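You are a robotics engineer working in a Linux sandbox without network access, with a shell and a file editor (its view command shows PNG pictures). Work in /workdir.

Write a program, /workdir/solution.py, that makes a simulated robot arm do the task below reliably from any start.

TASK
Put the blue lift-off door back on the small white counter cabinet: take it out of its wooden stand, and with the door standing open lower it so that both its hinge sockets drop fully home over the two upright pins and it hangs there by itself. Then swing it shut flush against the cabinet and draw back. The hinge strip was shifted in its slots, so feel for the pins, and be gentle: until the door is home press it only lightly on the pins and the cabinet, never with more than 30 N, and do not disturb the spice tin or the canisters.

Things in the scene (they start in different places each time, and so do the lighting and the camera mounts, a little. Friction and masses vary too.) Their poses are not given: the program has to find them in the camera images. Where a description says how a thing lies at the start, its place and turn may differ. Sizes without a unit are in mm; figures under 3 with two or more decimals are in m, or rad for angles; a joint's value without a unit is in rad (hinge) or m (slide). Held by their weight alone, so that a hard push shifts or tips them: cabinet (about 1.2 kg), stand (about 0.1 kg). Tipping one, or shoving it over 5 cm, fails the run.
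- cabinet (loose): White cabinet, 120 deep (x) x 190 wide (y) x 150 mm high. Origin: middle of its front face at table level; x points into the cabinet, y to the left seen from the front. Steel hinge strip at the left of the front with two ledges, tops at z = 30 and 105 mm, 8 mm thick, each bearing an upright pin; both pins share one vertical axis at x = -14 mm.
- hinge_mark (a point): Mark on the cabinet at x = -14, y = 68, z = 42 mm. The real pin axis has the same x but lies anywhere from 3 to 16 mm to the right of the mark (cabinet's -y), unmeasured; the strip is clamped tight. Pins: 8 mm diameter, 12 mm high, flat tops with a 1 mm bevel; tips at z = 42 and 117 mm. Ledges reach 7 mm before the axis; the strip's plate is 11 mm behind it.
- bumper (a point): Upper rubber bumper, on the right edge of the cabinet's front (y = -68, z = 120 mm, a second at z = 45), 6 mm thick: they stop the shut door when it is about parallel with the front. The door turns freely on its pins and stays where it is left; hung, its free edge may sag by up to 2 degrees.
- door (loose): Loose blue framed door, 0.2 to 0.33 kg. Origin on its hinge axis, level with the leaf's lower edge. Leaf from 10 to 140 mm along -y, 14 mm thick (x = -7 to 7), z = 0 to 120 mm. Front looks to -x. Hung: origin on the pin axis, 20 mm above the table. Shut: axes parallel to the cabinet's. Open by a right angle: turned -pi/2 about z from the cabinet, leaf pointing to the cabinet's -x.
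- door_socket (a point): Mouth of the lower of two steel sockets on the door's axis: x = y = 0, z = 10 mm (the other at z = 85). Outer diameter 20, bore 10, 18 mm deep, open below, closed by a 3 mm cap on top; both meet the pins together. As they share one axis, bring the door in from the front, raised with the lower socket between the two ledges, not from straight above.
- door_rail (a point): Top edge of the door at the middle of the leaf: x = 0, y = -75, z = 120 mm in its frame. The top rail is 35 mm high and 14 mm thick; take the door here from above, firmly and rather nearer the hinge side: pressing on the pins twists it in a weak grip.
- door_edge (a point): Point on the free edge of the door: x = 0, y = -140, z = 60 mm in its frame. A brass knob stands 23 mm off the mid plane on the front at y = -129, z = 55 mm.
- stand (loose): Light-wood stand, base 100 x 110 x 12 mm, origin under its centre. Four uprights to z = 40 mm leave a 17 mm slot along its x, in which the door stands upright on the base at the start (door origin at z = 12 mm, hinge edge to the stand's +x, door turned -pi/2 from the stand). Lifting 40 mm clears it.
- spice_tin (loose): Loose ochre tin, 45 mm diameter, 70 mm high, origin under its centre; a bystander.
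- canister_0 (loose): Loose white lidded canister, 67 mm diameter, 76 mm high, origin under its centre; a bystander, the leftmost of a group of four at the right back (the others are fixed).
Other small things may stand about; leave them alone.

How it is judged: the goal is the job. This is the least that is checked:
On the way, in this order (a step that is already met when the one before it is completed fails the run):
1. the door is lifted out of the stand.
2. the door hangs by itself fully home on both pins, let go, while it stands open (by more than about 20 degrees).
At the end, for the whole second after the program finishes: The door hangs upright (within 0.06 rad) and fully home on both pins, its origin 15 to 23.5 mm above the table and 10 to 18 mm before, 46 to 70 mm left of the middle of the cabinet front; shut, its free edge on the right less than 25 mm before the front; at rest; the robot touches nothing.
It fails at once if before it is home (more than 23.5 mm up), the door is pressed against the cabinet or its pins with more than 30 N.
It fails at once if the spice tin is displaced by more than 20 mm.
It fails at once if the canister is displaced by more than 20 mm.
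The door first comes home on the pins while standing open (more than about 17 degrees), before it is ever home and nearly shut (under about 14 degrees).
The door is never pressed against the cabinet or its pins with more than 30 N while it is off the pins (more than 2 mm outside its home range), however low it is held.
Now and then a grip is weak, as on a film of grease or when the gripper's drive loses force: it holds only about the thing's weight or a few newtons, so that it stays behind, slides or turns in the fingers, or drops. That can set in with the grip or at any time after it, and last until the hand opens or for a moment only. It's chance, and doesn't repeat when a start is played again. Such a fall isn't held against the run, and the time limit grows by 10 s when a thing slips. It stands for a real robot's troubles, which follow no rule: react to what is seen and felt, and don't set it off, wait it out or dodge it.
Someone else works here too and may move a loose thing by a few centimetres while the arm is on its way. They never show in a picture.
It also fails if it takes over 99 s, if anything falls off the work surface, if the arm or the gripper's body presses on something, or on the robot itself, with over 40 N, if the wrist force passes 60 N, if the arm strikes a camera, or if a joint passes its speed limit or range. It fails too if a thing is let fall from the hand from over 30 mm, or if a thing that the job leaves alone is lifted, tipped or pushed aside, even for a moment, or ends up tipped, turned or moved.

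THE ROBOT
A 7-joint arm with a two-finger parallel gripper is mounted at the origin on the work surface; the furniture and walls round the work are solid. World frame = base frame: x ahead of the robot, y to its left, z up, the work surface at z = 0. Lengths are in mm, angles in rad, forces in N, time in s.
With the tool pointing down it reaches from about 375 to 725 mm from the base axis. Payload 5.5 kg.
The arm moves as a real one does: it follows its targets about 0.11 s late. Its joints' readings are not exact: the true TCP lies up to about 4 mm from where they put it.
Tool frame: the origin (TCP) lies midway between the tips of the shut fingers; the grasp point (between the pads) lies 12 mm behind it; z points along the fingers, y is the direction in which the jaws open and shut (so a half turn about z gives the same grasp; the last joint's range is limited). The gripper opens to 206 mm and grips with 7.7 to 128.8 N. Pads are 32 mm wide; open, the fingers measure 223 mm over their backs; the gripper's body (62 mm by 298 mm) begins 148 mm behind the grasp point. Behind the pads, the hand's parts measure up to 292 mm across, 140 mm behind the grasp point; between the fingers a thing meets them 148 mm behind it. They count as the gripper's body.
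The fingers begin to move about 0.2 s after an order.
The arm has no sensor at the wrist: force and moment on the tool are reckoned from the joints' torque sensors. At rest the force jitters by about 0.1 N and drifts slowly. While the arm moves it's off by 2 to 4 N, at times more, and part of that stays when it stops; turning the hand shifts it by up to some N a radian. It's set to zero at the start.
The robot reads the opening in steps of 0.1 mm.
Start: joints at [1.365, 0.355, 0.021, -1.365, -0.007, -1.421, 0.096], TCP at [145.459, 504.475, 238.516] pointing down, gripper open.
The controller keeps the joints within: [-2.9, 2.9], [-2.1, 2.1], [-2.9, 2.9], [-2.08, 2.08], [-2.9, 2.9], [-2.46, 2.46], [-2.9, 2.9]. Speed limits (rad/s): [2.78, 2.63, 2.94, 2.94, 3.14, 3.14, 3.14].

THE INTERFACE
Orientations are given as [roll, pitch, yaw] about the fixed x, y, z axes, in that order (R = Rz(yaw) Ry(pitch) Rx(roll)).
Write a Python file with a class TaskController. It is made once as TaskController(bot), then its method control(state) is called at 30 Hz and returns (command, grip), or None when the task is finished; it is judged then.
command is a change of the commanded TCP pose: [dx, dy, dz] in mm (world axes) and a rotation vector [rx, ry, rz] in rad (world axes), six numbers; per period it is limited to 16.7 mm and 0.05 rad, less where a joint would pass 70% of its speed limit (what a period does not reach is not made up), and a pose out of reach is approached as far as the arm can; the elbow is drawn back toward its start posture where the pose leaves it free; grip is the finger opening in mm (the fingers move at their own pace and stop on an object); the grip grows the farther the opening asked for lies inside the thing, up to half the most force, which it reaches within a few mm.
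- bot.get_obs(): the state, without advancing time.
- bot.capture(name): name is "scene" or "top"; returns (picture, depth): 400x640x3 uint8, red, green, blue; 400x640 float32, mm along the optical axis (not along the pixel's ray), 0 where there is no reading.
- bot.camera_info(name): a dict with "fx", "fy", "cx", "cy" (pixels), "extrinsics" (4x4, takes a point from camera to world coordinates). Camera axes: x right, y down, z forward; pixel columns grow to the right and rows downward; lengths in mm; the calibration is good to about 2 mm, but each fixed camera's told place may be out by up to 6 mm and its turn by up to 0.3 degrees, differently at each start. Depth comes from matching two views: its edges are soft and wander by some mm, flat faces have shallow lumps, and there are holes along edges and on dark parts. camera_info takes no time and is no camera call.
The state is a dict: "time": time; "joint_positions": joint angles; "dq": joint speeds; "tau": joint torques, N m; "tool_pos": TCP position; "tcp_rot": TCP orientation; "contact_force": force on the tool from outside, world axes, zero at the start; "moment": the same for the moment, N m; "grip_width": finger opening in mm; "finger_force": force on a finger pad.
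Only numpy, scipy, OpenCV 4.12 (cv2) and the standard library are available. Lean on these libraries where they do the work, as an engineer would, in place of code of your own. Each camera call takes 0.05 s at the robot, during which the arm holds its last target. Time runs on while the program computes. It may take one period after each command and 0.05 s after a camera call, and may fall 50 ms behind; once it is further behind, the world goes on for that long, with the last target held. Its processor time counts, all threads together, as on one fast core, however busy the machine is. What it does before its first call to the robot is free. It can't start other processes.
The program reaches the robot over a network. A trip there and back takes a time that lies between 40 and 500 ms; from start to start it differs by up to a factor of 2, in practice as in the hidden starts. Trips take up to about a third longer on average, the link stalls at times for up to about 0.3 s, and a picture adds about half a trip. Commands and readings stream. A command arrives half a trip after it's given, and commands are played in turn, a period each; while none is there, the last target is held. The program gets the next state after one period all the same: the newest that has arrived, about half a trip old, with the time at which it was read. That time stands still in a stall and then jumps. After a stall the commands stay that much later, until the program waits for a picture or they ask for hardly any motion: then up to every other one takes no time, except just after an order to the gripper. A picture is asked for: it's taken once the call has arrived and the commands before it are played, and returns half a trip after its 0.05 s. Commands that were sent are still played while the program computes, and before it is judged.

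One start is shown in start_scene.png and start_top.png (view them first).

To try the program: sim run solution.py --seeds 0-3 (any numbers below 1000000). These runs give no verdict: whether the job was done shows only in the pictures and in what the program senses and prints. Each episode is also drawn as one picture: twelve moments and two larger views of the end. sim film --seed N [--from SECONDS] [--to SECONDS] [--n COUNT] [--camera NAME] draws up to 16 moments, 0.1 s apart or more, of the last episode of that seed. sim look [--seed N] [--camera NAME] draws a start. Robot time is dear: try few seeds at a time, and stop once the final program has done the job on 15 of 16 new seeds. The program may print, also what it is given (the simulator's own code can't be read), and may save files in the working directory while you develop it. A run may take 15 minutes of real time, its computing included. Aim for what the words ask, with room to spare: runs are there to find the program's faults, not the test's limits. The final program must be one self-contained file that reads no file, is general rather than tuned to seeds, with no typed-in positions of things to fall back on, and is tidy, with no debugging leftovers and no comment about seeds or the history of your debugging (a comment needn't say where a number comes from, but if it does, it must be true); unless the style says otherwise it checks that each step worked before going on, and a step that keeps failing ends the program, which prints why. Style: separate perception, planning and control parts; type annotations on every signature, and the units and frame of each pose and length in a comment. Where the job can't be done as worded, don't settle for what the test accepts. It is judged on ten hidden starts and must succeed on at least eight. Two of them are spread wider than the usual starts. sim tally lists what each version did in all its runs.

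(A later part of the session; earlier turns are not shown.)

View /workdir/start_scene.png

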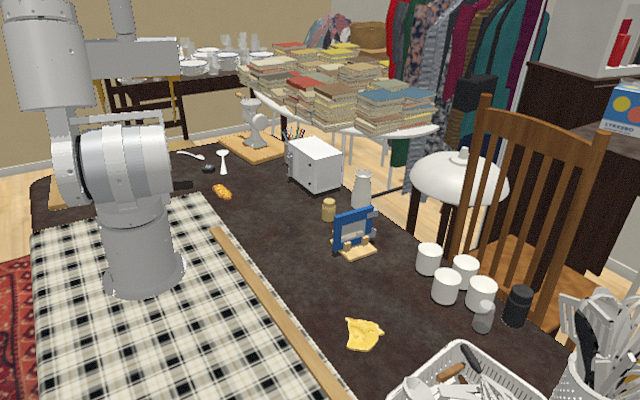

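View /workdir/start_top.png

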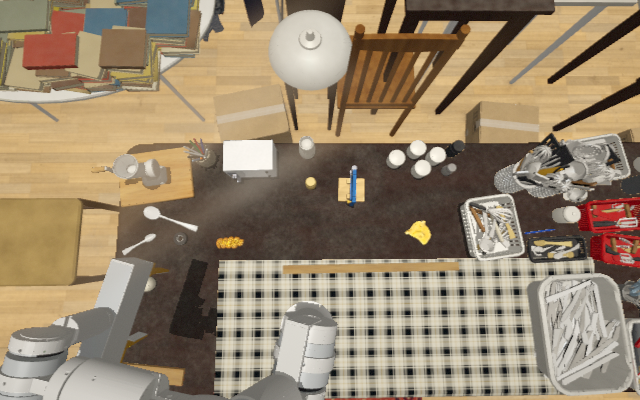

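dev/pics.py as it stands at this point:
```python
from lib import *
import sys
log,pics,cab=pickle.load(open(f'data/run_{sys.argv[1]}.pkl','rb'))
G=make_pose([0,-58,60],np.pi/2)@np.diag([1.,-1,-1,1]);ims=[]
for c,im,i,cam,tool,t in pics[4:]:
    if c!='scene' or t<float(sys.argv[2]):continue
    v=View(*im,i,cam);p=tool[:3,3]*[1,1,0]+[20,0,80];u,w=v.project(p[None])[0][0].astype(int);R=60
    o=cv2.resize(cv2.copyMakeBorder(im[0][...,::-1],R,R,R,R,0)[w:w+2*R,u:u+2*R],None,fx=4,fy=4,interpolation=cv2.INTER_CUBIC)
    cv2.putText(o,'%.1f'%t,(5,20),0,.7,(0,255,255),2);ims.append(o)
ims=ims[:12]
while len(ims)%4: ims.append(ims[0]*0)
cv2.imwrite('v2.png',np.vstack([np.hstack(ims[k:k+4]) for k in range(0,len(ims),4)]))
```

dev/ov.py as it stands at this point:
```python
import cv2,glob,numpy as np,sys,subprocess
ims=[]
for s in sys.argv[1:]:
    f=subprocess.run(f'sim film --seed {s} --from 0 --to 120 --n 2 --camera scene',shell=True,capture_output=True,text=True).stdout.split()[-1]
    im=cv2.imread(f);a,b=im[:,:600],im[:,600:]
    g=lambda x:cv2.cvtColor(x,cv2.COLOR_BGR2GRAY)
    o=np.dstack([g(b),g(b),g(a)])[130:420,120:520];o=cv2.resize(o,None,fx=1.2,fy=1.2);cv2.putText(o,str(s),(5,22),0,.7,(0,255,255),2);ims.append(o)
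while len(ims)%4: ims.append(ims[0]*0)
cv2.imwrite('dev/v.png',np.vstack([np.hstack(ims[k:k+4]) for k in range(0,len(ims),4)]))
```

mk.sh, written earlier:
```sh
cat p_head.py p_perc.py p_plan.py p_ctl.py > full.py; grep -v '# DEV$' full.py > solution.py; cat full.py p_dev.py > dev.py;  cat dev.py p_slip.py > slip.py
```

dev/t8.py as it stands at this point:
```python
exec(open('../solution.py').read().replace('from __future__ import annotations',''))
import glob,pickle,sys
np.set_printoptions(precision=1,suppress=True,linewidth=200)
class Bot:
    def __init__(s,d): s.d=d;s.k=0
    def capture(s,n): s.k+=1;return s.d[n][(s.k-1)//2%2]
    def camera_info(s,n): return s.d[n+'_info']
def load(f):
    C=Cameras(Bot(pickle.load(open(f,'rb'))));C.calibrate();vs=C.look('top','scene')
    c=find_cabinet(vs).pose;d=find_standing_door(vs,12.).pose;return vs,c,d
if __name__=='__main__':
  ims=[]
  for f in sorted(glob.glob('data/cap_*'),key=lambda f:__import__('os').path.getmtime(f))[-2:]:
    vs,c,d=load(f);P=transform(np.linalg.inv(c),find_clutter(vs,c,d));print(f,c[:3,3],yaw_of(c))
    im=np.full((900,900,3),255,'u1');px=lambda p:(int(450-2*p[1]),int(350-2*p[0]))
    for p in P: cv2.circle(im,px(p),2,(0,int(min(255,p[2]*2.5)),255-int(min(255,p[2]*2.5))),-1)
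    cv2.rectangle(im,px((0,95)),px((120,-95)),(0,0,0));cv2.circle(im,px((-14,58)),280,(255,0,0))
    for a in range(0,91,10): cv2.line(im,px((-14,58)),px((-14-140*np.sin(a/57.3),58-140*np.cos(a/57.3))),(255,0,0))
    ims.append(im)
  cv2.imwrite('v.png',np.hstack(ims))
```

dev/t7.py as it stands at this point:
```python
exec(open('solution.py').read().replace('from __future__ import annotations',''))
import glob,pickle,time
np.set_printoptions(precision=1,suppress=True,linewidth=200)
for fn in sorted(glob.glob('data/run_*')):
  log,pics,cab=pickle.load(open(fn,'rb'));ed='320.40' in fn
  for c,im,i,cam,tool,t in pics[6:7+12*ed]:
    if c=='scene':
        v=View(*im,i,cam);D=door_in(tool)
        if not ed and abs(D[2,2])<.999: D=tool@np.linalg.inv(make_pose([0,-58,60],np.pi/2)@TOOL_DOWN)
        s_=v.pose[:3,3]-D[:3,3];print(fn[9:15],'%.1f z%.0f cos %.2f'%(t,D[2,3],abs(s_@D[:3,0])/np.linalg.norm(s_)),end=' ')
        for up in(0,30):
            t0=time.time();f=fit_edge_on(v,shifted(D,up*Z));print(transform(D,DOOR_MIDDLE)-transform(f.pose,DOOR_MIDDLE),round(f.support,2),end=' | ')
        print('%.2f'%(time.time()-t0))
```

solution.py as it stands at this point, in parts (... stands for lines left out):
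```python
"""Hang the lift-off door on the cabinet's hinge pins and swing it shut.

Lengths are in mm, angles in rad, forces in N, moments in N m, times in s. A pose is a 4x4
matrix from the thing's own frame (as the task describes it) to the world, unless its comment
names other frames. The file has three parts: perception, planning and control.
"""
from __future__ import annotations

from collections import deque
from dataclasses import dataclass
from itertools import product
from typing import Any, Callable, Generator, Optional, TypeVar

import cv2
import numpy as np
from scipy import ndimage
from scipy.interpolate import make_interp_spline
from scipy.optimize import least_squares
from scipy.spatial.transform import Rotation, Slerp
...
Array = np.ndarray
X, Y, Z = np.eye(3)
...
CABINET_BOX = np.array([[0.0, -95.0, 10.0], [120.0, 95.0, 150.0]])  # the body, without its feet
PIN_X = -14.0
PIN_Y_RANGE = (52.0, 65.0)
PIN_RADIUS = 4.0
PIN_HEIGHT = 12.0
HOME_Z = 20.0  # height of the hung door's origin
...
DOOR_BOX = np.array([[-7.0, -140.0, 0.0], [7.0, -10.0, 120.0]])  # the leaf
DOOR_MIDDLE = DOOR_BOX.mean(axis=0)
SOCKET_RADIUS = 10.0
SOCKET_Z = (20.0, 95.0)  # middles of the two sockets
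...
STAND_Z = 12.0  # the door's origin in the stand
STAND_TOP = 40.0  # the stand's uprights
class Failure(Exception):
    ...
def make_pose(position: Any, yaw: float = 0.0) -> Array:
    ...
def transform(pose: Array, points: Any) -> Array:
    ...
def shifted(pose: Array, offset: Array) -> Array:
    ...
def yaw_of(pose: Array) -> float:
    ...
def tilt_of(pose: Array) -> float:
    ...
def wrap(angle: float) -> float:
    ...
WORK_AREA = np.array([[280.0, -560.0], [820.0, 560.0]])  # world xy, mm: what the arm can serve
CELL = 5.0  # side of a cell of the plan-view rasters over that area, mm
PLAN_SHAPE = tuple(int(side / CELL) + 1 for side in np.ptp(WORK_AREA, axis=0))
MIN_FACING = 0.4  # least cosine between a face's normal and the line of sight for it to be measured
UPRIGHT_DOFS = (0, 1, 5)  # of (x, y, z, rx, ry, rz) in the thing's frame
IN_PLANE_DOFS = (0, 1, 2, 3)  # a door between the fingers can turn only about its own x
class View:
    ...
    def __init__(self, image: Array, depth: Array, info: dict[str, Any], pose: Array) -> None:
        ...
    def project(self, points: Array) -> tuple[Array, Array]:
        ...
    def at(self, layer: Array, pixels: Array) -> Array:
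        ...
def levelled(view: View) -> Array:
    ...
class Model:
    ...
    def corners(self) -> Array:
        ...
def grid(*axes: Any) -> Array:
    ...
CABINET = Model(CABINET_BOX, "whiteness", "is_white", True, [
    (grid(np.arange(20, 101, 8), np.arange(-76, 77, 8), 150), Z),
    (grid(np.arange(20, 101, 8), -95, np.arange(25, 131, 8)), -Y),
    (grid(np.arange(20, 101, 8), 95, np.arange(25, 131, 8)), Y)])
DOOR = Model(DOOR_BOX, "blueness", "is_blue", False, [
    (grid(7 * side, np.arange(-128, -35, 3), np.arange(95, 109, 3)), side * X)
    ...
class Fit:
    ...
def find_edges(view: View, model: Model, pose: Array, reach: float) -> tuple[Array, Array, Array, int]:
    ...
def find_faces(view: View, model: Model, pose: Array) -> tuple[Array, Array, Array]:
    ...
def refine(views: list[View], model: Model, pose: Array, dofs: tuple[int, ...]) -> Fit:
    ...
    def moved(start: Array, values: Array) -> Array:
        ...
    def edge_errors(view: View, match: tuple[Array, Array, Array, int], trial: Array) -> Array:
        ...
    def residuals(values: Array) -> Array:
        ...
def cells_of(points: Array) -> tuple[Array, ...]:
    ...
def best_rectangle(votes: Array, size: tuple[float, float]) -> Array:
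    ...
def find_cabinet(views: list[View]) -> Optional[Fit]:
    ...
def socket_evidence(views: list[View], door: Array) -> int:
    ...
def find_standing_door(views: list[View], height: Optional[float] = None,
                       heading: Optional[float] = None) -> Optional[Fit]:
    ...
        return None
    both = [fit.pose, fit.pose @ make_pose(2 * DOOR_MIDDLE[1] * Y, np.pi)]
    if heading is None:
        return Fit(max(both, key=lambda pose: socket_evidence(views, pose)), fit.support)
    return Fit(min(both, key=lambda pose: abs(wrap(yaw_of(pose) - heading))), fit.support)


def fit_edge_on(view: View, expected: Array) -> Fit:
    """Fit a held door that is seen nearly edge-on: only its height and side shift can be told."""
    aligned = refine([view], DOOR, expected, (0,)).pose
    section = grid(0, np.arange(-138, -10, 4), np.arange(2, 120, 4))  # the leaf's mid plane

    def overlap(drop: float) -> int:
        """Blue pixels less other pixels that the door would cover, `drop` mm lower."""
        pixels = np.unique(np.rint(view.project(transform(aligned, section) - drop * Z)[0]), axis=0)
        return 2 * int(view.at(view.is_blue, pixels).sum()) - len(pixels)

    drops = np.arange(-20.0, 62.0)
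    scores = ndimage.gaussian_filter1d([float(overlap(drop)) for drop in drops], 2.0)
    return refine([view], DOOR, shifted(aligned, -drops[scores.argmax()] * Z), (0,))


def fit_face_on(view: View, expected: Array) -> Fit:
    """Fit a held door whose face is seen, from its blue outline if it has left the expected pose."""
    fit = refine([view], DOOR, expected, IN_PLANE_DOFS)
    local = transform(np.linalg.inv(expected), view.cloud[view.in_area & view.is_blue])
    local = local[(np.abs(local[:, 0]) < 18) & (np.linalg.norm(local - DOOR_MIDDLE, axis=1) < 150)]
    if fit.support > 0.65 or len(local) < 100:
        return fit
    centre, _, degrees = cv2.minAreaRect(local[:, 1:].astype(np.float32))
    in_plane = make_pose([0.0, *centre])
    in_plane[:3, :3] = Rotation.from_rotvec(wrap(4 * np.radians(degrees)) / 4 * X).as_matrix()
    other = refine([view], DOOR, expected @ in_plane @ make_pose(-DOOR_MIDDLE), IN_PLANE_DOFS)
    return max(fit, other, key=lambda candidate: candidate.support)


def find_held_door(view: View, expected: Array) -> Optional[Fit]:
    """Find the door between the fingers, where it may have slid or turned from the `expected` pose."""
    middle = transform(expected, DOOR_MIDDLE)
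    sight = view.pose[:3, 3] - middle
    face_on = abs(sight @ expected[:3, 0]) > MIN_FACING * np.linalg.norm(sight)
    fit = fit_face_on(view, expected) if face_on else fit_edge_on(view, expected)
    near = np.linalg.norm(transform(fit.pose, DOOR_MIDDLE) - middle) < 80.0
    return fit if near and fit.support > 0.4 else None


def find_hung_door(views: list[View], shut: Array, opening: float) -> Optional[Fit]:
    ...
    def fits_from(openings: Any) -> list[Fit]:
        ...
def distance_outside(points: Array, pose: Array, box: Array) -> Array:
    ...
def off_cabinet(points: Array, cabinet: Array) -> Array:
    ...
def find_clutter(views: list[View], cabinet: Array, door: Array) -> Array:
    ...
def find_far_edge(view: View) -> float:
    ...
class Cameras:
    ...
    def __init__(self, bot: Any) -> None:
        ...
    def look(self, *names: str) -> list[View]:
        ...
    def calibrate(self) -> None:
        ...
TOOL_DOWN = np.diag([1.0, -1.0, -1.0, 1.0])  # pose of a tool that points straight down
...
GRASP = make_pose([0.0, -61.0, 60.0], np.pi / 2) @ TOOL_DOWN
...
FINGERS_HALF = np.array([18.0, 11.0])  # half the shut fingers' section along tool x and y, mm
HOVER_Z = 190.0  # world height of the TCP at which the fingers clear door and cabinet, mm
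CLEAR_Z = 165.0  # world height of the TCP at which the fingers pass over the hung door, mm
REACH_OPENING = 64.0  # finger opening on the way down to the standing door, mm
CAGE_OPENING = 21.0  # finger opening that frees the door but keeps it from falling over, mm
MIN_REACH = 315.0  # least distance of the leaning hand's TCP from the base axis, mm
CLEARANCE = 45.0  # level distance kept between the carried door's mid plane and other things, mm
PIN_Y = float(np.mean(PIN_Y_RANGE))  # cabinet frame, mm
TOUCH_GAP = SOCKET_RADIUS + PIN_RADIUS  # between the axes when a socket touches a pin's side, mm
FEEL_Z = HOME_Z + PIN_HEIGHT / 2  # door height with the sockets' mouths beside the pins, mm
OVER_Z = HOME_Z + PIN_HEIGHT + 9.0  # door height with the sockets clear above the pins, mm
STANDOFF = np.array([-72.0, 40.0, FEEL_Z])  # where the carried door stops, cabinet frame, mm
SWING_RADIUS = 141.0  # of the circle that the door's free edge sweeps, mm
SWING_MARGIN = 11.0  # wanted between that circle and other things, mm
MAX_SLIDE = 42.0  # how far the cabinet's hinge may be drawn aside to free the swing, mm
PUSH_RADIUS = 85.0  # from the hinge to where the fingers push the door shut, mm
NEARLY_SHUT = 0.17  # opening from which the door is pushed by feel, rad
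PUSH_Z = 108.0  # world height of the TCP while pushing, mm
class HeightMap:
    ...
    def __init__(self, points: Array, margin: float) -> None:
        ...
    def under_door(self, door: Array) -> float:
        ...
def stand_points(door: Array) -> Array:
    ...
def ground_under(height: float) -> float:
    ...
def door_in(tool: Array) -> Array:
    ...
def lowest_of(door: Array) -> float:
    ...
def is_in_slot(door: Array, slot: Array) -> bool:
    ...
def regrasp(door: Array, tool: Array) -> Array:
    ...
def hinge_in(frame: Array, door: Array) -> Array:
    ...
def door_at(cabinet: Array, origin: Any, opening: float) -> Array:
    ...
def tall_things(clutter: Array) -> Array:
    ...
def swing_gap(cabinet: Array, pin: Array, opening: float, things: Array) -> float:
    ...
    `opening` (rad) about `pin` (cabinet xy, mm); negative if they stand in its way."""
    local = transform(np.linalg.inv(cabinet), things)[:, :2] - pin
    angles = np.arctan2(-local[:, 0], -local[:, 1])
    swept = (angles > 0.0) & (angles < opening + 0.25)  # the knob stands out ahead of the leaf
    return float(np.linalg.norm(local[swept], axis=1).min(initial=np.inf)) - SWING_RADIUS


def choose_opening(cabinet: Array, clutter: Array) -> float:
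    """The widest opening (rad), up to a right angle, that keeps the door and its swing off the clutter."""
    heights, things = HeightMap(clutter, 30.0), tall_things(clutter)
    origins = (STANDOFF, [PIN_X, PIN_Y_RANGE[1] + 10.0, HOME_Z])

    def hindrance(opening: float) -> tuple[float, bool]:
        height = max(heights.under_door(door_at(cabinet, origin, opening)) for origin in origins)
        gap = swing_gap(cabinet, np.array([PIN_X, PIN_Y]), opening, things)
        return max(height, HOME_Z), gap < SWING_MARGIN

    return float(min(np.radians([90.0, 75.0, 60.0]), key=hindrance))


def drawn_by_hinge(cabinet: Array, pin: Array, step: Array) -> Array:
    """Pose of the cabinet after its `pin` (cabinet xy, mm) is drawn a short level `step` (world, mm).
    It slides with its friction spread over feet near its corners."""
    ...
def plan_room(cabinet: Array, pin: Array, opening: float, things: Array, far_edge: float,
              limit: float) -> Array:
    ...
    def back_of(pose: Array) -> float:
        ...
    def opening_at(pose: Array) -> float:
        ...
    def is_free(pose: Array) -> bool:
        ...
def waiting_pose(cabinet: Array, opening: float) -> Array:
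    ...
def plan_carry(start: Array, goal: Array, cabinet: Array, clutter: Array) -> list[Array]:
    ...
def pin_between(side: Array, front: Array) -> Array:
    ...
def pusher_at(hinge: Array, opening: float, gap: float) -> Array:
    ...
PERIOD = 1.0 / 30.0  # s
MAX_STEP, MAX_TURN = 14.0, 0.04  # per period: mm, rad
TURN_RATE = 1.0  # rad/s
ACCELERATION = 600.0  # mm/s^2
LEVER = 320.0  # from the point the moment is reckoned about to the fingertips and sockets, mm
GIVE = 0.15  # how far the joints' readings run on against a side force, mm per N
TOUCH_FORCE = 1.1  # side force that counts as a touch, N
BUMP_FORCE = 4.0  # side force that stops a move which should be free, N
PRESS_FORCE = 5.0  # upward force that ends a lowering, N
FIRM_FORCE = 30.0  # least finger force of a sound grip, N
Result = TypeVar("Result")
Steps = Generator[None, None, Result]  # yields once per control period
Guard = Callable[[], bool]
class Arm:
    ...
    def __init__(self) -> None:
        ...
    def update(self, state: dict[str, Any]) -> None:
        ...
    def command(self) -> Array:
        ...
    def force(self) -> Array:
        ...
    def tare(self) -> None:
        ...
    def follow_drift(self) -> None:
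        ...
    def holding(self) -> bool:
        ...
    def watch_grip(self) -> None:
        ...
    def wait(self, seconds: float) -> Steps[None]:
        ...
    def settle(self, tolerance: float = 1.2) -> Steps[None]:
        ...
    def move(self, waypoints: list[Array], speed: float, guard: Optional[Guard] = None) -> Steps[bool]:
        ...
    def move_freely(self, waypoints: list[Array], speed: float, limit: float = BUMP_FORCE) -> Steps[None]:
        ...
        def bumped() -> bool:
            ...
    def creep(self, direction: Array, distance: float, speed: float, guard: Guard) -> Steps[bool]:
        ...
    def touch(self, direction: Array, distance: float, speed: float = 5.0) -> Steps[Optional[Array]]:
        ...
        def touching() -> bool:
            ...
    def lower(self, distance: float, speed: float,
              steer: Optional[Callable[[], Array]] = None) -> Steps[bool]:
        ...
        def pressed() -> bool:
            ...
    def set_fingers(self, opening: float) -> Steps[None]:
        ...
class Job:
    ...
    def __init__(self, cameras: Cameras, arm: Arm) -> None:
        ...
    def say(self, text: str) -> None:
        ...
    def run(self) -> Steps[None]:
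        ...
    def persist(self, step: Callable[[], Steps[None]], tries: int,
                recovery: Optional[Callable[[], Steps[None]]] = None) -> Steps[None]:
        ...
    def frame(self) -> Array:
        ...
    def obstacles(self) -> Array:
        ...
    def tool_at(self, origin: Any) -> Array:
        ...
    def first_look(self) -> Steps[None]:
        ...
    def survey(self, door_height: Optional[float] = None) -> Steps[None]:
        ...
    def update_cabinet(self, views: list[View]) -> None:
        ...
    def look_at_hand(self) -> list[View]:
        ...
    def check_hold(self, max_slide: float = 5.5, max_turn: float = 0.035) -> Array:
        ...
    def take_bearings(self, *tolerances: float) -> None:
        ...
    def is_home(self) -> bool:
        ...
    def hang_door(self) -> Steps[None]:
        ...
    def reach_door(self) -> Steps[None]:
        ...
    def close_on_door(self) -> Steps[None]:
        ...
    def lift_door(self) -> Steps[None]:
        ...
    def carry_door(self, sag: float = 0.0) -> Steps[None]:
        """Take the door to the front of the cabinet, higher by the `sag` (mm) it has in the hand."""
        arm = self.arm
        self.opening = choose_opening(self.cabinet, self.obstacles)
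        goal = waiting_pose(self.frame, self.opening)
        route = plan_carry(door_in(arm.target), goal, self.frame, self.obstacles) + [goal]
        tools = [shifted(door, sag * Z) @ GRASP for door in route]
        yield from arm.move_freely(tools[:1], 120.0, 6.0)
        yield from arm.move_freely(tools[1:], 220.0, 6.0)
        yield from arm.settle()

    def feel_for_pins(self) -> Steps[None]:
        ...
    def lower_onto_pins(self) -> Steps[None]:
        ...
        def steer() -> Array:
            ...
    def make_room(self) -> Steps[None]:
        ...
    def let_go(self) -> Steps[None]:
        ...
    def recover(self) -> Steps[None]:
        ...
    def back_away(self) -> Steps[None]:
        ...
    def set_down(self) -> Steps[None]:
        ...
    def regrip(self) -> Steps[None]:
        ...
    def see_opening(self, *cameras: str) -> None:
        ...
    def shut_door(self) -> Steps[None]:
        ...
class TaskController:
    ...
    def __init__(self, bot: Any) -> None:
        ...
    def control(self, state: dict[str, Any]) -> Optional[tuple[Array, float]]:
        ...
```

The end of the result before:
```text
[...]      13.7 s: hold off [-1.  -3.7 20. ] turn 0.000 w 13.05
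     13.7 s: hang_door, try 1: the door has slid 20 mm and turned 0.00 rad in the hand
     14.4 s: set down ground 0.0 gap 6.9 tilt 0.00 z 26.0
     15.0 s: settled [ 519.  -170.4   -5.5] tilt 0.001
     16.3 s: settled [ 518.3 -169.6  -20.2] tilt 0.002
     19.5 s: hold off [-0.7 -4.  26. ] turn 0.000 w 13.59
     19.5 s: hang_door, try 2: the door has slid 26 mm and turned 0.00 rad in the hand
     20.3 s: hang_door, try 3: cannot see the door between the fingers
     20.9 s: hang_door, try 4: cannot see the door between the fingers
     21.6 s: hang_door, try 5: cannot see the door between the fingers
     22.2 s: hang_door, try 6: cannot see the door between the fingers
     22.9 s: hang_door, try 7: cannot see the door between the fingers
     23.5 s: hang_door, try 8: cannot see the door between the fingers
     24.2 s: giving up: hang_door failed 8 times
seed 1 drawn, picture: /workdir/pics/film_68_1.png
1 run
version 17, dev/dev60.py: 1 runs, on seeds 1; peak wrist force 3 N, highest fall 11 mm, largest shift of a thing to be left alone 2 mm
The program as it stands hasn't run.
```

```bash
cd /workdir/dev; mv ../data/* data/; python3 pics.py 343.53 8; python3 - <<'E'
exec(open('../solution.py').read().replace('from __future__ import annotations',''))
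import pickle
log,pics,cab=pickle.load(open('data/run_343.53.pkl','rb'))
for c,im,i,cam,tool,t in pics[6:12]:
    v=View(*im,i,cam);D=door_in(tool);s_=v.pose[:3,3]-transform(D,DOOR_MIDDLE)
    print(t,abs(s_@D[:3,0])/np.linalg.norm(s_),[( (transform(D,DOOR_MIDDLE)-transform(f.pose,DOOR_MIDDLE)).round(1),round(tilt_of(f.pose),3),round(f.support,2)) for f in(fit_face_on(v,D),fit_edge_on(v,D))])
E
```

View /workdir/dev/v2.png

```text
8.25 0.5440914825307325 [(array([-0.6, -4.1,  1.3]), 0.002, np.float64(0.77)), (array([ 1.5, -2.8,  2. ]), 0.002, np.float64(0.81))]
13.65 0.18472338592541196 [(array([-2.5,  0.9,  3.3]), 0.0, np.float64(0.73)), (array([ 1. , -1.1, 17. ]), 0.001, np.float64(0.49))]
14.4083 0.18567964386832442 [(array([-5.2, -4.1,  7.7]), 0.006, np.float64(0.72)), (array([ 1. , -1.2, 15. ]), 0.001, np.float64(0.47))]
15.0333 0.18666906134522998 [(array([-8.8, -7.7, 29.5]), 0.001, np.float64(0.75)), (array([-0.6,  0.7, 28. ]), 0.001, np.float64(0.63))]
16.2667 0.18354343652030847 [(array([-1.5, -1.7, 17.6]), 0.03, np.float64(0.71)), (array([-3.6,  4.1, -2. ]), 0.002, np.float64(0.38))]
19.5417 0.1858455475805909 [(array([13.2, 17.5, -2.2]), 0.036, np.float64(0.7)), (array([ 1.2, -1.4, 23. ]), 0.002, np.float64(0.54))]
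```

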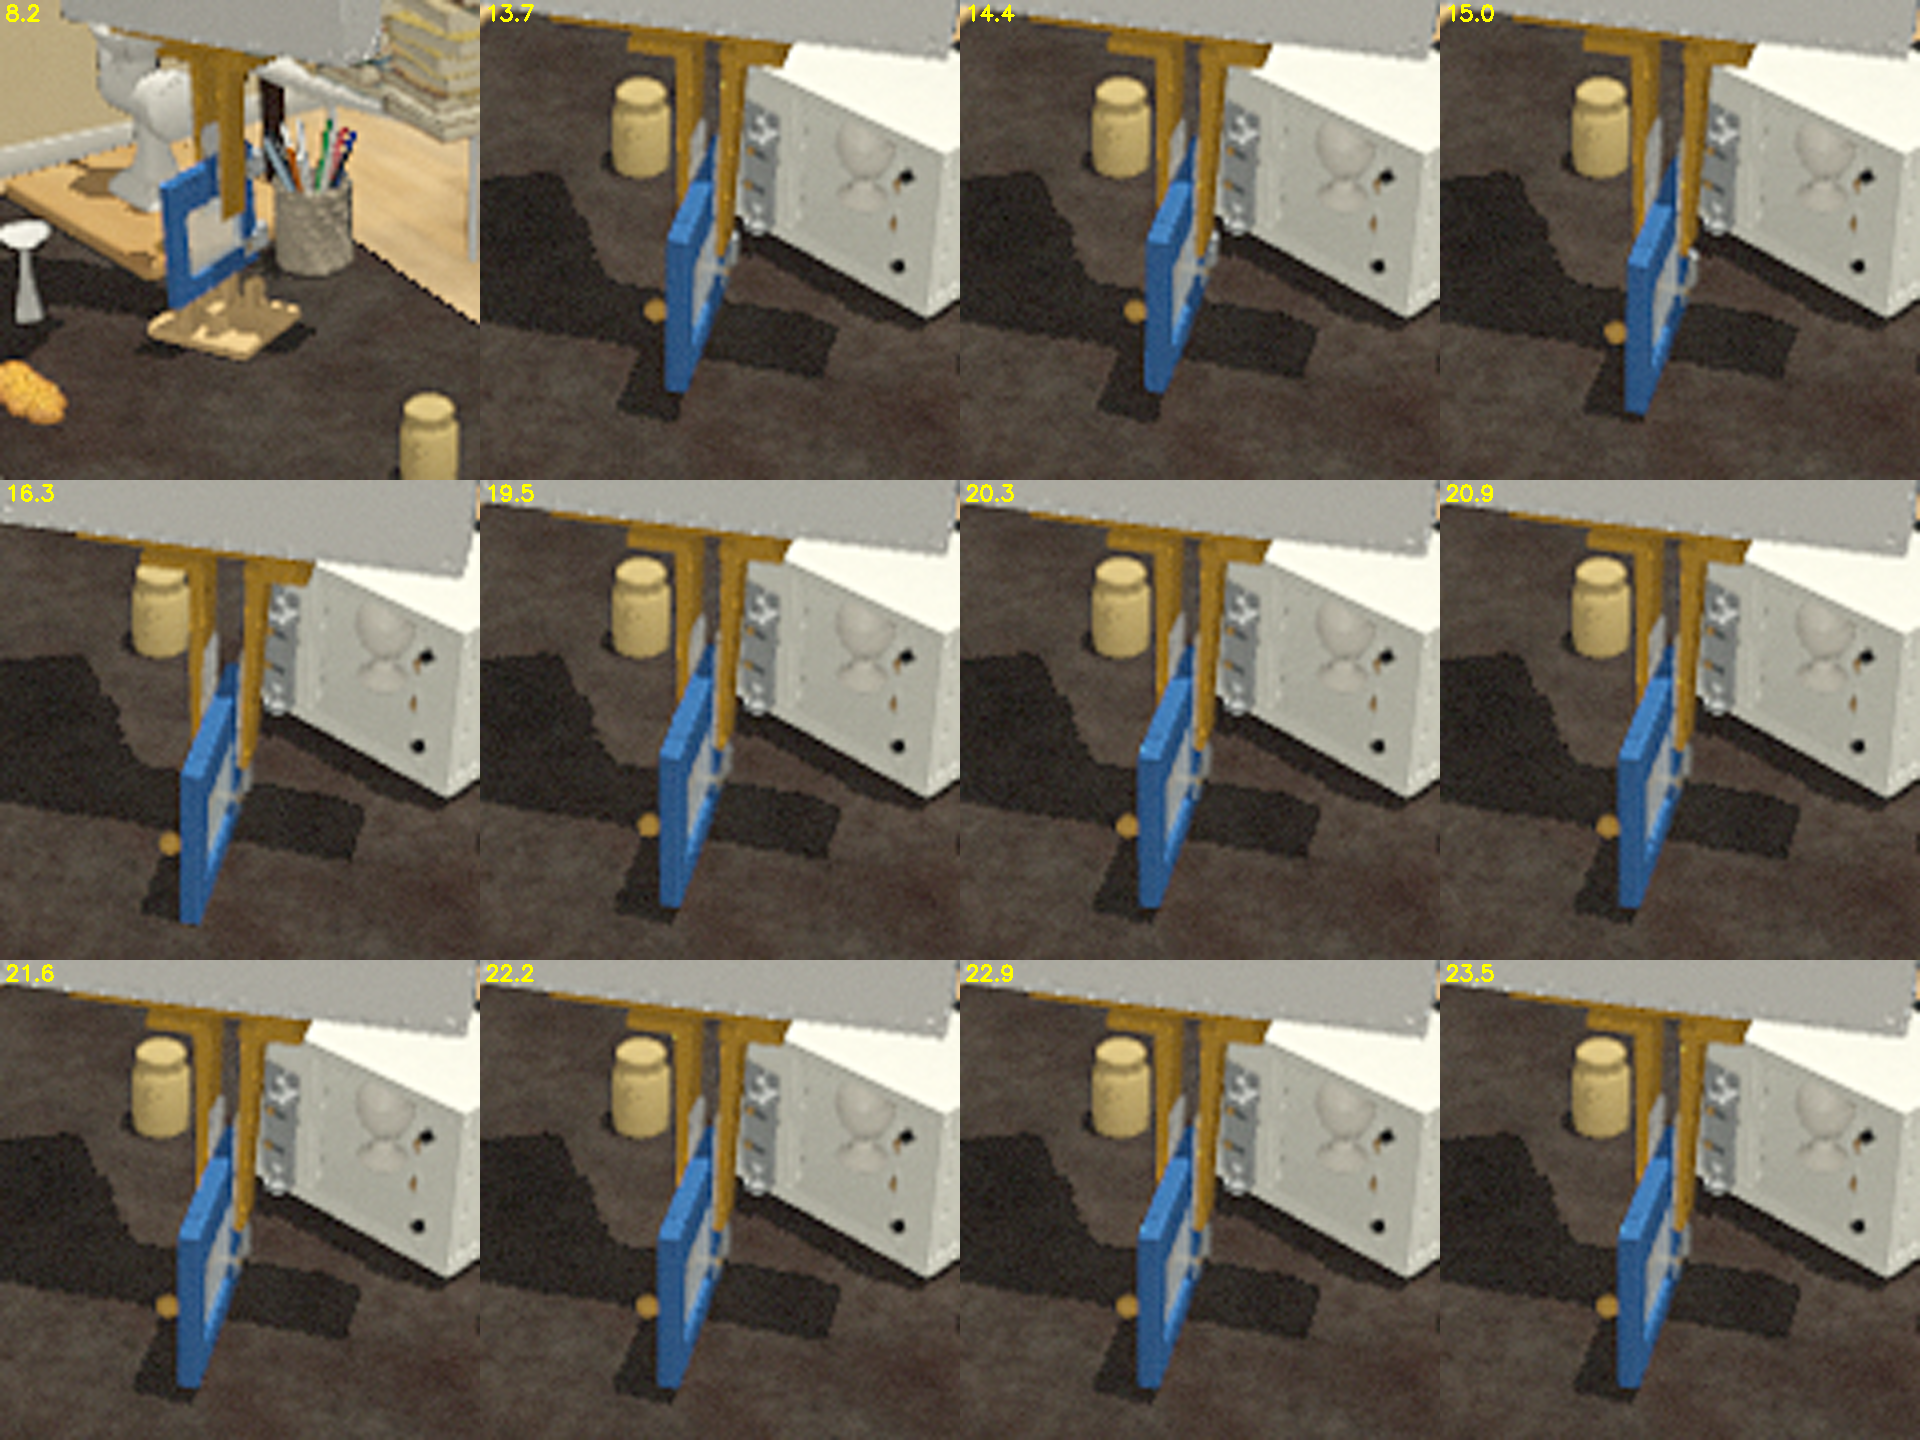

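```bash
cd /workdir/dev; python3 - <<'E'
s=open('p_perc.py').read()
i=s.index('def fit_edge_on');j=s.index('def fit_face_on')
s=s[:i]+'''def fit_edge_on(view: View, expected: Array) -> Fit:
    """Fit a held door that is seen nearly edge-on. Only its side shift and its height can be told,
    the height from where the blue of its nearer edge ends."""
    eye = transform(np.linalg.inv(expected), view.pose[:3, 3])
    heights = np.arange(50.0, -75.0, -0.5)  # door frame, mm
    edge = grid([-2, 0, 2], np.clip(eye[1], *DOOR_BOX[:, 1]), heights)
    fit = refine([view], DOOR, expected, (0,))
    for _ in range(2):
        door = shifted(fit.pose, (expected[2, 3] - fit.pose[2, 3]) * Z)
        blue = view.at(view.is_blue, view.project(transform(door, edge))[0]).reshape(3, -1).mean(axis=0)
        fit = refine([view], DOOR, shifted(door, heights[np.cumsum(blue - 0.5).argmax()] * Z), (0,))
    return fit


'''+s[j:]
open('p_perc.py','w').write(s)
E
sh mk.sh; cat > t7.py <<'E'
exec(open('../solution.py').read().replace('from __future__ import annotations',''))
import glob,pickle,time
np.set_printoptions(precision=1,suppress=True,linewidth=200)
for fn in sorted(glob.glob('data/run_*')):
  log,pics,cab=pickle.load(open(fn,'rb'));ed='343.53' in fn
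  for c,im,i,cam,tool,t in pics[6:8+4*ed]:
    if c=='scene':
        v=View(*im,i,cam);D=door_in(tool)
        if abs(D[2,2])<.999: D=tool@np.linalg.inv(make_pose([0,-58,60],np.pi/2)@TOOL_DOWN)
        s_=v.pose[:3,3]-D[:3,3];k=abs(s_@D[:3,0])/np.linalg.norm(s_)
        if k>.62: continue
        print(fn[9:15],'%.1f z%.0f cos %.2f'%(t,D[2,3],k),end=' ')
        for up in(0,20,40):
            f=fit_edge_on(v,shifted(D,up*Z));print(transform(D,DOOR_MIDDLE)-transform(f.pose,DOOR_MIDDLE),round(f.support,2),end=' | ')
        print()
E
python3 t7.py
```

```text
316.26 13.9 z26 cos 0.58 [-0.3  6.1 -2.5] 0.77 | [-0.3  6.5 -3. ] 0.74 | [-0.3  6.5 -3. ] 0.74 | 
317.74 8.4 z53 cos 0.56 [-0.2  0.4 -4. ] 0.62 | [-0.2  0.4 -4. ] 0.62 | [-0.2  0.4 -4. ] 0.62 | 
317.74 10.1 z54 cos 0.60 [ -2.2   7.1 -42. ] 0.26 | [ -2.6   8.3 -20.5] 0.35 | [ -2.2   7.1 -42. ] 0.26 | 
320.40 10.4 z53 cos 0.03 [-3.9  3.5 -3. ] 0.66 | [-3.9  3.5 -3. ] 0.66 | [-3.9  3.5 -3. ] 0.66 | 
329.81 9.3 z25 cos 0.61 [-0.3  3.2 -4.5] 0.41 | [-0.3  3.2 -4.5] 0.41 | [-0.3  3.2 -4.5] 0.41 | 
332.75 11.2 z53 cos 0.57 [-0.1  4.  -1.5] 0.74 | [-0.1  4.  -1.5] 0.74 | [-0.1  4.  -1.5] 0.74 | 
343.53 8.2 z53 cos 0.52 [ 0.6 -1.1 -1. ] 0.75 | [ 0.6 -1.1 -1. ] 0.75 | [ 0.6 -1.1 -1. ] 0.75 | 
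343.53 13.7 z26 cos 0.17 [-1.8  2.   2. ] 0.74 | [-1.8  2.   2. ] 0.74 | [-1.8  2.   2. ] 0.74 | 
343.53 14.4 z26 cos 0.17 [-1.4  1.6  2. ] 0.71 | [-1.4  1.6  2. ] 0.71 | [-1.4  1.6  2. ] 0.71 | 
343.53 15.0 z27 cos 0.17 [-2.1  2.3 19.5] 0.74 | [-2.1  2.3 19.5] 0.74 | [-2.1  2.3 19.5] 0.74 | 
343.53 16.3 z-0 cos 0.17 [ 0.1 -0.1 21. ] 0.5 | [ 0.1 -0.1 21. ] 0.5 | [ 0.1 -0.1 21. ] 0.5 | 
343.53 19.5 z15 cos 0.17 [ 1.2 -1.4 23. ] 0.54 | [ 1.2 -1.4 23. ] 0.54 | [ 1.2 -1.4 23. ] 0.54 | 
343.76 9.1 z25 cos 0.48 [-1.9  5.7 -3.5] 0.54 | [-1.9  5.7 -3.5] 0.54 | [-1.9  5.7 -3.5] 0.54 | 
345.72 10.9 z53 cos 0.52 [-0.3  2.1 -3. ] 0.63 | [-0.3  2.1 -3. ] 0.63 | [-0.3  2.1 -3. ] 0.63 | 
345.72 12.8 z53 cos 0.59 [  0.6  -6.1 -37. ] 0.11 | [  0.5  -5.1 -70. ] 0.13 | [  0.9  -9.3 -90. ] 0.05 |
```

```bash
cd /workdir/dev; python3 - <<'E'
s=open('p_perc.py').read()
a='''argmax()] * Z), (0,))
    return fit
'''
assert a in s
s=s.replace(a,'''argmax()] * Z), (0,))
    # A door that seems sunk into the work surface stands on it, nearer along the line of sight.
    sight = view.pose[:3, 3] - fit.pose[:3, 3]
    return Fit(shifted(fit.pose, max(-fit.pose[2, 3], 0.0) / sight[2] * sight), fit.support)
''')
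open('p_perc.py','w').write(s)
E
sh mk.sh; cd ..; sed 's/np.radians(\[90.0, 75.0, 60.0\])/np.radians([60.0])/' dev/dev.py > dev/dev60.py; sim run dev/dev60.py --seeds 1,4
```

```text
seed 1: ran (48.61 s, 1.23 s of it while the program computed)
  peaks (forces smoothed over 0.04 s; joint_speed as a share of its limit): {'wrist_N': 8.85, 'joint_speed': 0.25}
  printed:
    key 343.53
      8.3 s: hold off [-0.2 -2.3  0.9] turn 0.002 w 13.05
      8.3 s: opening 1.05 route z [52, 52, 52, 44, 26, 26, 26, 26, 26, 26, 26]
     13.8 s: hold off [-2.7  0.5  4.5] turn 0.000 w 13.05
     24.9 s: felt the pins at x = -8.9, y = 57.2 mm on the cabinet
     25.7 s: hold off [-2.4  0.2  4.5] turn 0.000 w 13.05
     33.7 s: lowered True [-9.  56.5 20.6] seen [-9.  56.4 17.6] 0.001
     34.5 s: loose [-11.8  61.1  16.6] 0.001
     34.5 s: the door hangs on the pins
     36.4 s: seen [-18.   52.2  20. ] opening 1.070 sup 0.93
     36.4 s: gap 62.6 cab [ 596.7 -193.2] 0.21
     44.8 s: shut [-3.9 -6.  -0.3]
     46.4 s: seen [-13.3  52.   20. ] opening 0.028 sup 0.93
     46.4 s: done: the door hangs on its pins, shut
seed 4: ran (50.99 s, 1.11 s of it while the program computed)
  peaks (forces smoothed over 0.04 s; joint_speed as a share of its limit): {'wrist_N': 7.54, 'joint_speed': 0.34}
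  printed:
    key 345.72
     10.8 s: hold off [-1.3 -0.6  1.1] turn 0.003 w 13.05
     10.8 s: opening 1.05 route z [52, 52, 52, 35, 26, 26, 26, 26, 26, 26, 26]
     15.8 s: hold off [ 1.2 -0.   0.1] turn 0.010 w 13.05
     25.4 s: felt the pins at x = -12.7, y = 54.6 mm on the cabinet
     26.3 s: hold off [1.2 0.2 0.2] turn 0.012 w 13.05
     34.3 s: lowered True [-12.8  55.2  20.4] seen [-12.5  56.   20.6] 0.015
     35.2 s: loose [-16.2  56.9  18.8] 0.003
     35.2 s: the door hangs on the pins
     37.3 s: seen [-15.8  53.8  20. ] opening 1.155 sup 0.93
     37.3 s: gap inf cab [548.1 135.6] -0.19
     47.0 s: shut [-0.7 -6.1 -0.4]
     48.7 s: seen [-13.2  51.5  20. ] opening 0.005 sup 0.88
     48.7 s: done: the door hangs on its pins, shut
seed 1 drawn, picture: /workdir/pics/film_70_1.png
seed 4 drawn, picture: /workdir/pics/film_70_4.png
2 run
```

```bash
cd /workdir/dev; python3 - <<'E'
def R(a,b):
    global s
    assert a in s,a
    s=s.replace(a,b)
s=open('p_perc.py').read()
R('''    middle = transform(expected, DOOR_MIDDLE)
    sight = view.pose[:3, 3] - middle
    face_on = abs(sight @ expected[:3, 0]) > MIN_FACING * np.linalg.norm(sight)
    fit = fit_face_on(view, expected) if face_on else fit_edge_on(view, expected)
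    near = np.linalg.norm(transform(fit.pose, DOOR_MIDDLE) - middle) < 80.0
''','''    fit = (fit_edge_on if is_edge_on(expected, view.pose) else fit_face_on)(view, expected)
    near = np.linalg.norm(transform(fit.pose, DOOR_MIDDLE) - transform(expected, DOOR_MIDDLE)) < 80.0
''')
R('def fit_edge_on','''def is_edge_on(door: Array, camera: Array) -> bool:
    """Whether a camera at pose `camera` sees too little of the face of a door at pose `door`."""
    sight = camera[:3, 3] - transform(door, DOOR_MIDDLE)
    return bool(abs(sight @ door[:3, 0]) < MIN_FACING * np.linalg.norm(sight))


def fit_edge_on''')
open('p_perc.py','w').write(s)
s=open('p_plan.py').read()
R('''def choose_opening(cabinet: Array, clutter: Array) -> float:
    """The widest opening (rad), up to a right angle, that keeps the door and its swing off the clutter."""''','''def choose_opening(cabinet: Array, clutter: Array, camera: Array) -> float:
    """The widest opening (rad), up to a right angle, that keeps the door off the clutter, shows its
    face to the camera at pose `camera` and leaves its swing free; these count in that order."""''')
R("-> tuple[float, bool]:","-> tuple[float, bool, bool]:")
R('''        return max(height, HOME_Z), gap < SWING_MARGIN''','''        edge_on = is_edge_on(door_at(cabinet, STANDOFF, opening), camera)
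        return max(height, HOME_Z), edge_on, gap < SWING_MARGIN''')
open('p_plan.py','w').write(s)
s=open('p_ctl.py').read()
R("choose_opening(self.cabinet, self.obstacles)",'choose_opening(self.cabinet, self.obstacles, self.cameras.poses["scene"])')
open('p_ctl.py','w').write(s)
E
sh mk.sh; cd ..; awk 'length>110' solution.py; md5sum solution.py; sim run solution.py --seeds 300-307 | grep -v drawn; sim tally | tail -1
```

```text
90e9bbd3a136bf84f39f2769c753db0f  solution.py
seed 300: ran (45.78 s, 1.02 s of it while the program computed)
  peaks (forces smoothed over 0.04 s; joint_speed as a share of its limit): {'wrist_N': 9.33, 'joint_speed': 0.23}; upsets: ['cabinet was moved 15 mm at 10.7 s']
  printed:
     21.0 s: felt the pins at x = -13.9, y = 53.6 mm on the cabinet
     30.3 s: the door hangs on the pins
     43.6 s: done: the door hangs on its pins, shut
seed 301: ran (46.0 s, 1.11 s of it while the program computed)
  peaks (forces smoothed over 0.04 s; joint_speed as a share of its limit): {'wrist_N': 7.49, 'joint_speed': 0.22}; upsets: ['cabinet was moved 23 mm at 10.0 s']
  printed:
     21.1 s: felt the pins at x = -14.5, y = 55.5 mm on the cabinet
     30.9 s: the door hangs on the pins
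     43.9 s: done: the door hangs on its pins, shut
seed 302: ran (49.57 s, 1.09 s of it while the program computed)
  peaks (forces smoothed over 0.04 s; joint_speed as a share of its limit): {'wrist_N': 9.95, 'joint_speed': 0.23}; upsets: ['cabinet was moved 35 mm at 11.9 s']
  printed:
     24.1 s: felt the pins at x = -14.9, y = 61.3 mm on the cabinet
     34.0 s: the door hangs on the pins
     47.2 s: done: the door hangs on its pins, shut
seed 303: ran (49.02 s, 1.17 s of it while the program computed)
  peaks (forces smoothed over 0.04 s; joint_speed as a share of its limit): {'wrist_N': 9.59, 'joint_speed': 0.24}
  printed:
     24.3 s: felt the pins at x = -13.3, y = 58.9 mm on the cabinet
     34.0 s: the door hangs on the pins
     46.7 s: done: the door hangs on its pins, shut
seed 304: ran (51.28 s, 1.02 s of it while the program computed)
  peaks (forces smoothed over 0.04 s; joint_speed as a share of its limit): {'wrist_N': 5.48, 'joint_speed': 0.31}
  printed:
     26.3 s: felt the pins at x = -14.5, y = 61.3 mm on the cabinet
     35.8 s: the door hangs on the pins
     49.1 s: done: the door hangs on its pins, shut
seed 305: ran (50.38 s, 1.35 s of it while the program computed)
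  peaks (forces smoothed over 0.04 s; joint_speed as a share of its limit): {'wrist_N': 9.43, 'joint_speed': 0.2}; upsets: ['cabinet was moved 32 mm at 11.1 s']
  printed:
     23.9 s: felt the pins at x = -14.9, y = 62.6 mm on the cabinet
     33.9 s: the door hangs on the pins
     47.8 s: done: the door hangs on its pins, shut
seed 306: ran (50.59 s, 1.19 s of it while the program computed)
  peaks (forces smoothed over 0.04 s; joint_speed as a share of its limit): {'wrist_N': 8.11, 'joint_speed': 0.19}; upsets: ['cabinet was moved 31 mm at 11.5 s']
  printed:
     24.6 s: felt the pins at x = -13.1, y = 62.7 mm on the cabinet
     33.9 s: the door hangs on the pins
     48.5 s: done: the door hangs on its pins, shut
seed 307: ran (50.02 s, 1.01 s of it while the program computed)
  peaks (forces smoothed over 0.04 s; joint_speed as a share of its limit): {'wrist_N': 6.55, 'joint_speed': 0.34}
  printed:
     25.0 s: felt the pins at x = -14.6, y = 63.2 mm on the cabinet
     34.6 s: the door hangs on the pins
     47.9 s: done: the door hangs on its pins, shut
8 run
version 19, solution.py as it stands: 8 runs, on seeds 300-307; peak wrist force 10 N, highest fall 0 mm, largest shift of a thing to be left alone 7 mm
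```

```bash
cd /workdir; sim run solution.py --seeds 308-315 | grep -v drawn; sim tally | tail -1; python3 dev/ov.py $(seq 300 315)
```

View /workdir/dev/v.png

```text
seed 308: ran (49.57 s, 1.04 s of it while the program computed)
  peaks (forces smoothed over 0.04 s; joint_speed as a share of its limit): {'wrist_N': 9.26, 'joint_speed': 0.24}; upsets: ['cabinet was moved 21 mm at 11.3 s']
  printed:
     23.7 s: felt the pins at x = -13.1, y = 58.2 mm on the cabinet
     33.3 s: the door hangs on the pins
     47.4 s: done: the door hangs on its pins, shut
seed 309: ran (47.21 s, 1.07 s of it while the program computed)
  peaks (forces smoothed over 0.04 s; joint_speed as a share of its limit): {'wrist_N': 9.84, 'joint_speed': 0.35}
  printed:
     23.6 s: felt the pins at x = -12.3, y = 58.5 mm on the cabinet
     33.0 s: the door hangs on the pins
     45.0 s: done: the door hangs on its pins, shut
seed 310: ran (52.86 s, 1.07 s of it while the program computed)
  peaks (forces smoothed over 0.04 s; joint_speed as a share of its limit): {'wrist_N': 8.81, 'joint_speed': 0.33}
  printed:
     27.8 s: felt the pins at x = -13.3, y = 62.2 mm on the cabinet
     37.5 s: the door hangs on the pins
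     50.6 s: done: the door hangs on its pins, shut
seed 311: ran (52.11 s, 1.0 s of it while the program computed)
  peaks (forces smoothed over 0.04 s; joint_speed as a share of its limit): {'wrist_N': 5.18, 'joint_speed': 0.33}
  printed:
     27.4 s: felt the pins at x = -13.2, y = 66.8 mm on the cabinet
     36.8 s: the door hangs on the pins
     50.0 s: done: the door hangs on its pins, shut
seed 312: ran (53.03 s, 1.04 s of it while the program computed)
  peaks (forces smoothed over 0.04 s; joint_speed as a share of its limit): {'wrist_N': 10.41, 'joint_speed': 0.32}; upsets: ['cabinet was moved 31 mm at 15.0 s']
  printed:
     27.3 s: felt the pins at x = -14.9, y = 58.7 mm on the cabinet
     36.8 s: the door hangs on the pins
     50.7 s: done: the door hangs on its pins, shut
seed 313: ran (46.76 s, 1.07 s of it while the program computed)
  peaks (forces smoothed over 0.04 s; joint_speed as a share of its limit): {'wrist_N': 8.32, 'joint_speed': 0.37}; upsets: ['cabinet was moved 16 mm at 2.7 s']
  printed:
     22.7 s: felt the pins at x = -15.1, y = 50.5 mm on the cabinet
     32.1 s: the door hangs on the pins
     44.6 s: done: the door hangs on its pins, shut
seed 314: ran (50.63 s, 1.27 s of it while the program computed)
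  peaks (forces smoothed over 0.04 s; joint_speed as a share of its limit): {'wrist_N': 6.28, 'joint_speed': 0.23}; upsets: ['cabinet was moved 18 mm at 15.7 s']
  printed:
      7.1 s: hang_door, try 1: the grip is weak (18 N)
     26.2 s: felt the pins at x = -15.2, y = 53.5 mm on the cabinet
     36.0 s: the door hangs on the pins
     48.5 s: done: the door hangs on its pins, shut
seed 315: ran (63.59 s, 1.5 s of it while the program computed)
  peaks (forces smoothed over 0.04 s; joint_speed as a share of its limit): {'wrist_N': 11.86, 'joint_speed': 0.33}
  printed:
     11.3 s: hang_door, try 1: the grip gave way (opening 13.2 mm, 24 N)
     17.6 s: hang_door, try 2: the grip is weak (15 N)
     38.2 s: felt the pins at x = -15.5, y = 59.5 mm on the cabinet
     48.0 s: the door hangs on the pins
     61.3 s: done: the door hangs on its pins, shut
8 run
version 19, solution.py as it stands: 16 runs, on seeds 300-315; peak wrist force 12 N, highest fall 16 mm, largest shift of a thing to be left alone 7 mm
```

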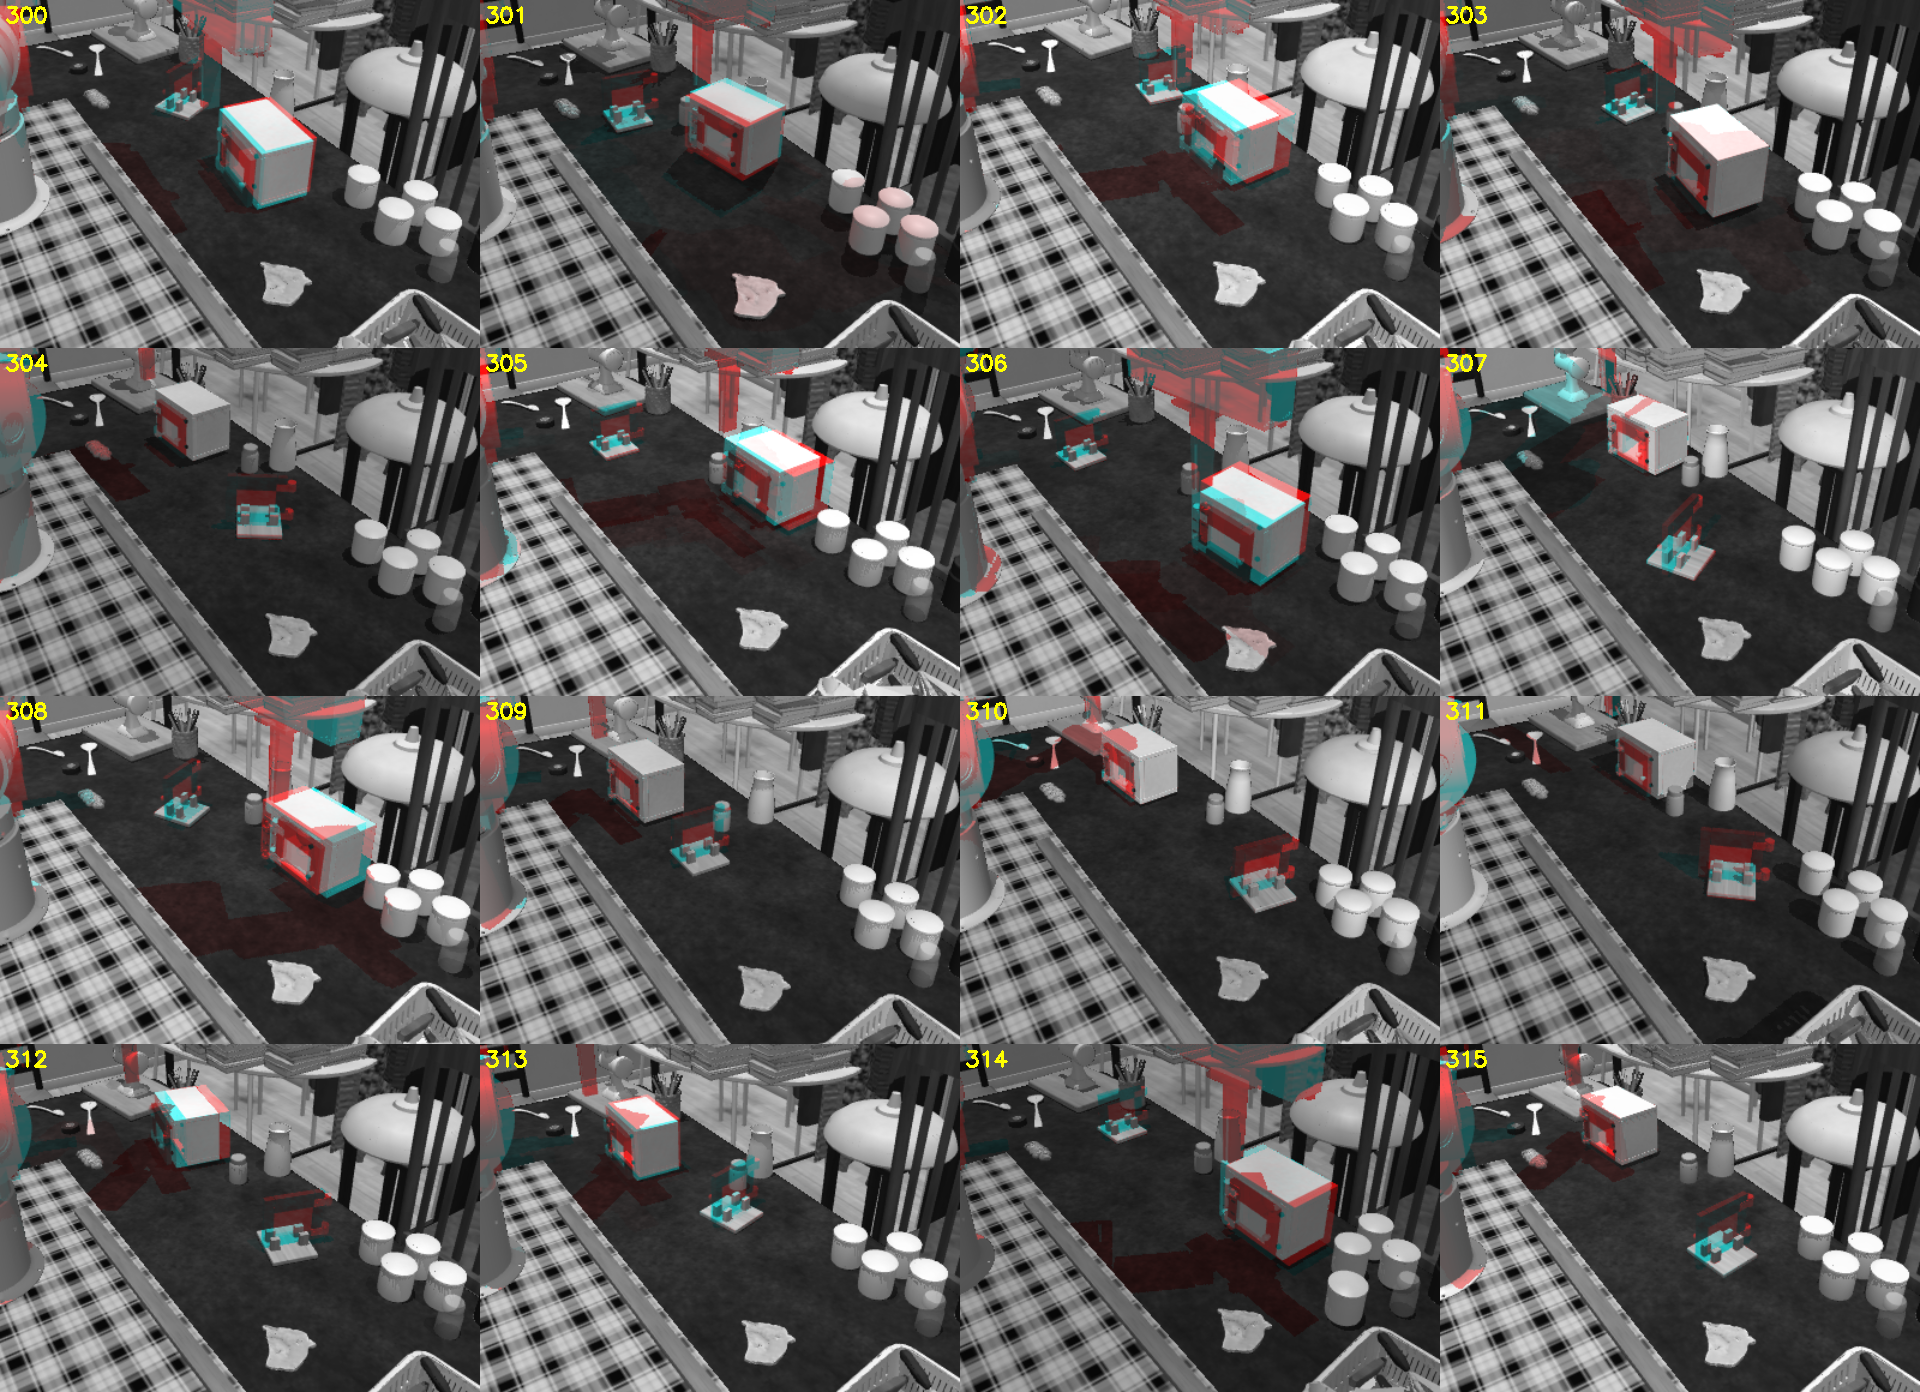

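```bash
cd /workdir; rm -rf data; md5sum solution.py; grep -n -i -E "# DEV|seed|pickle|open\(|debug" solution.py; python3 - <<'E'
import ast,re
s=open('solution.py').read()
for n in ast.walk(ast.parse(s)):
    if isinstance(n,ast.FunctionDef):
        if n.returns is None or any(a.annotation is None and a.arg!='self' for a in n.args.args): print('unannotated',n.name)
        if len(re.findall(r'\b'+n.name+r'\b',s))<2: print('unused',n.name)
E
ls
```

```text
90e9bbd3a136bf84f39f2769c753db0f  solution.py
dev
pics
solution.py
start_scene.png
start_top.png
```

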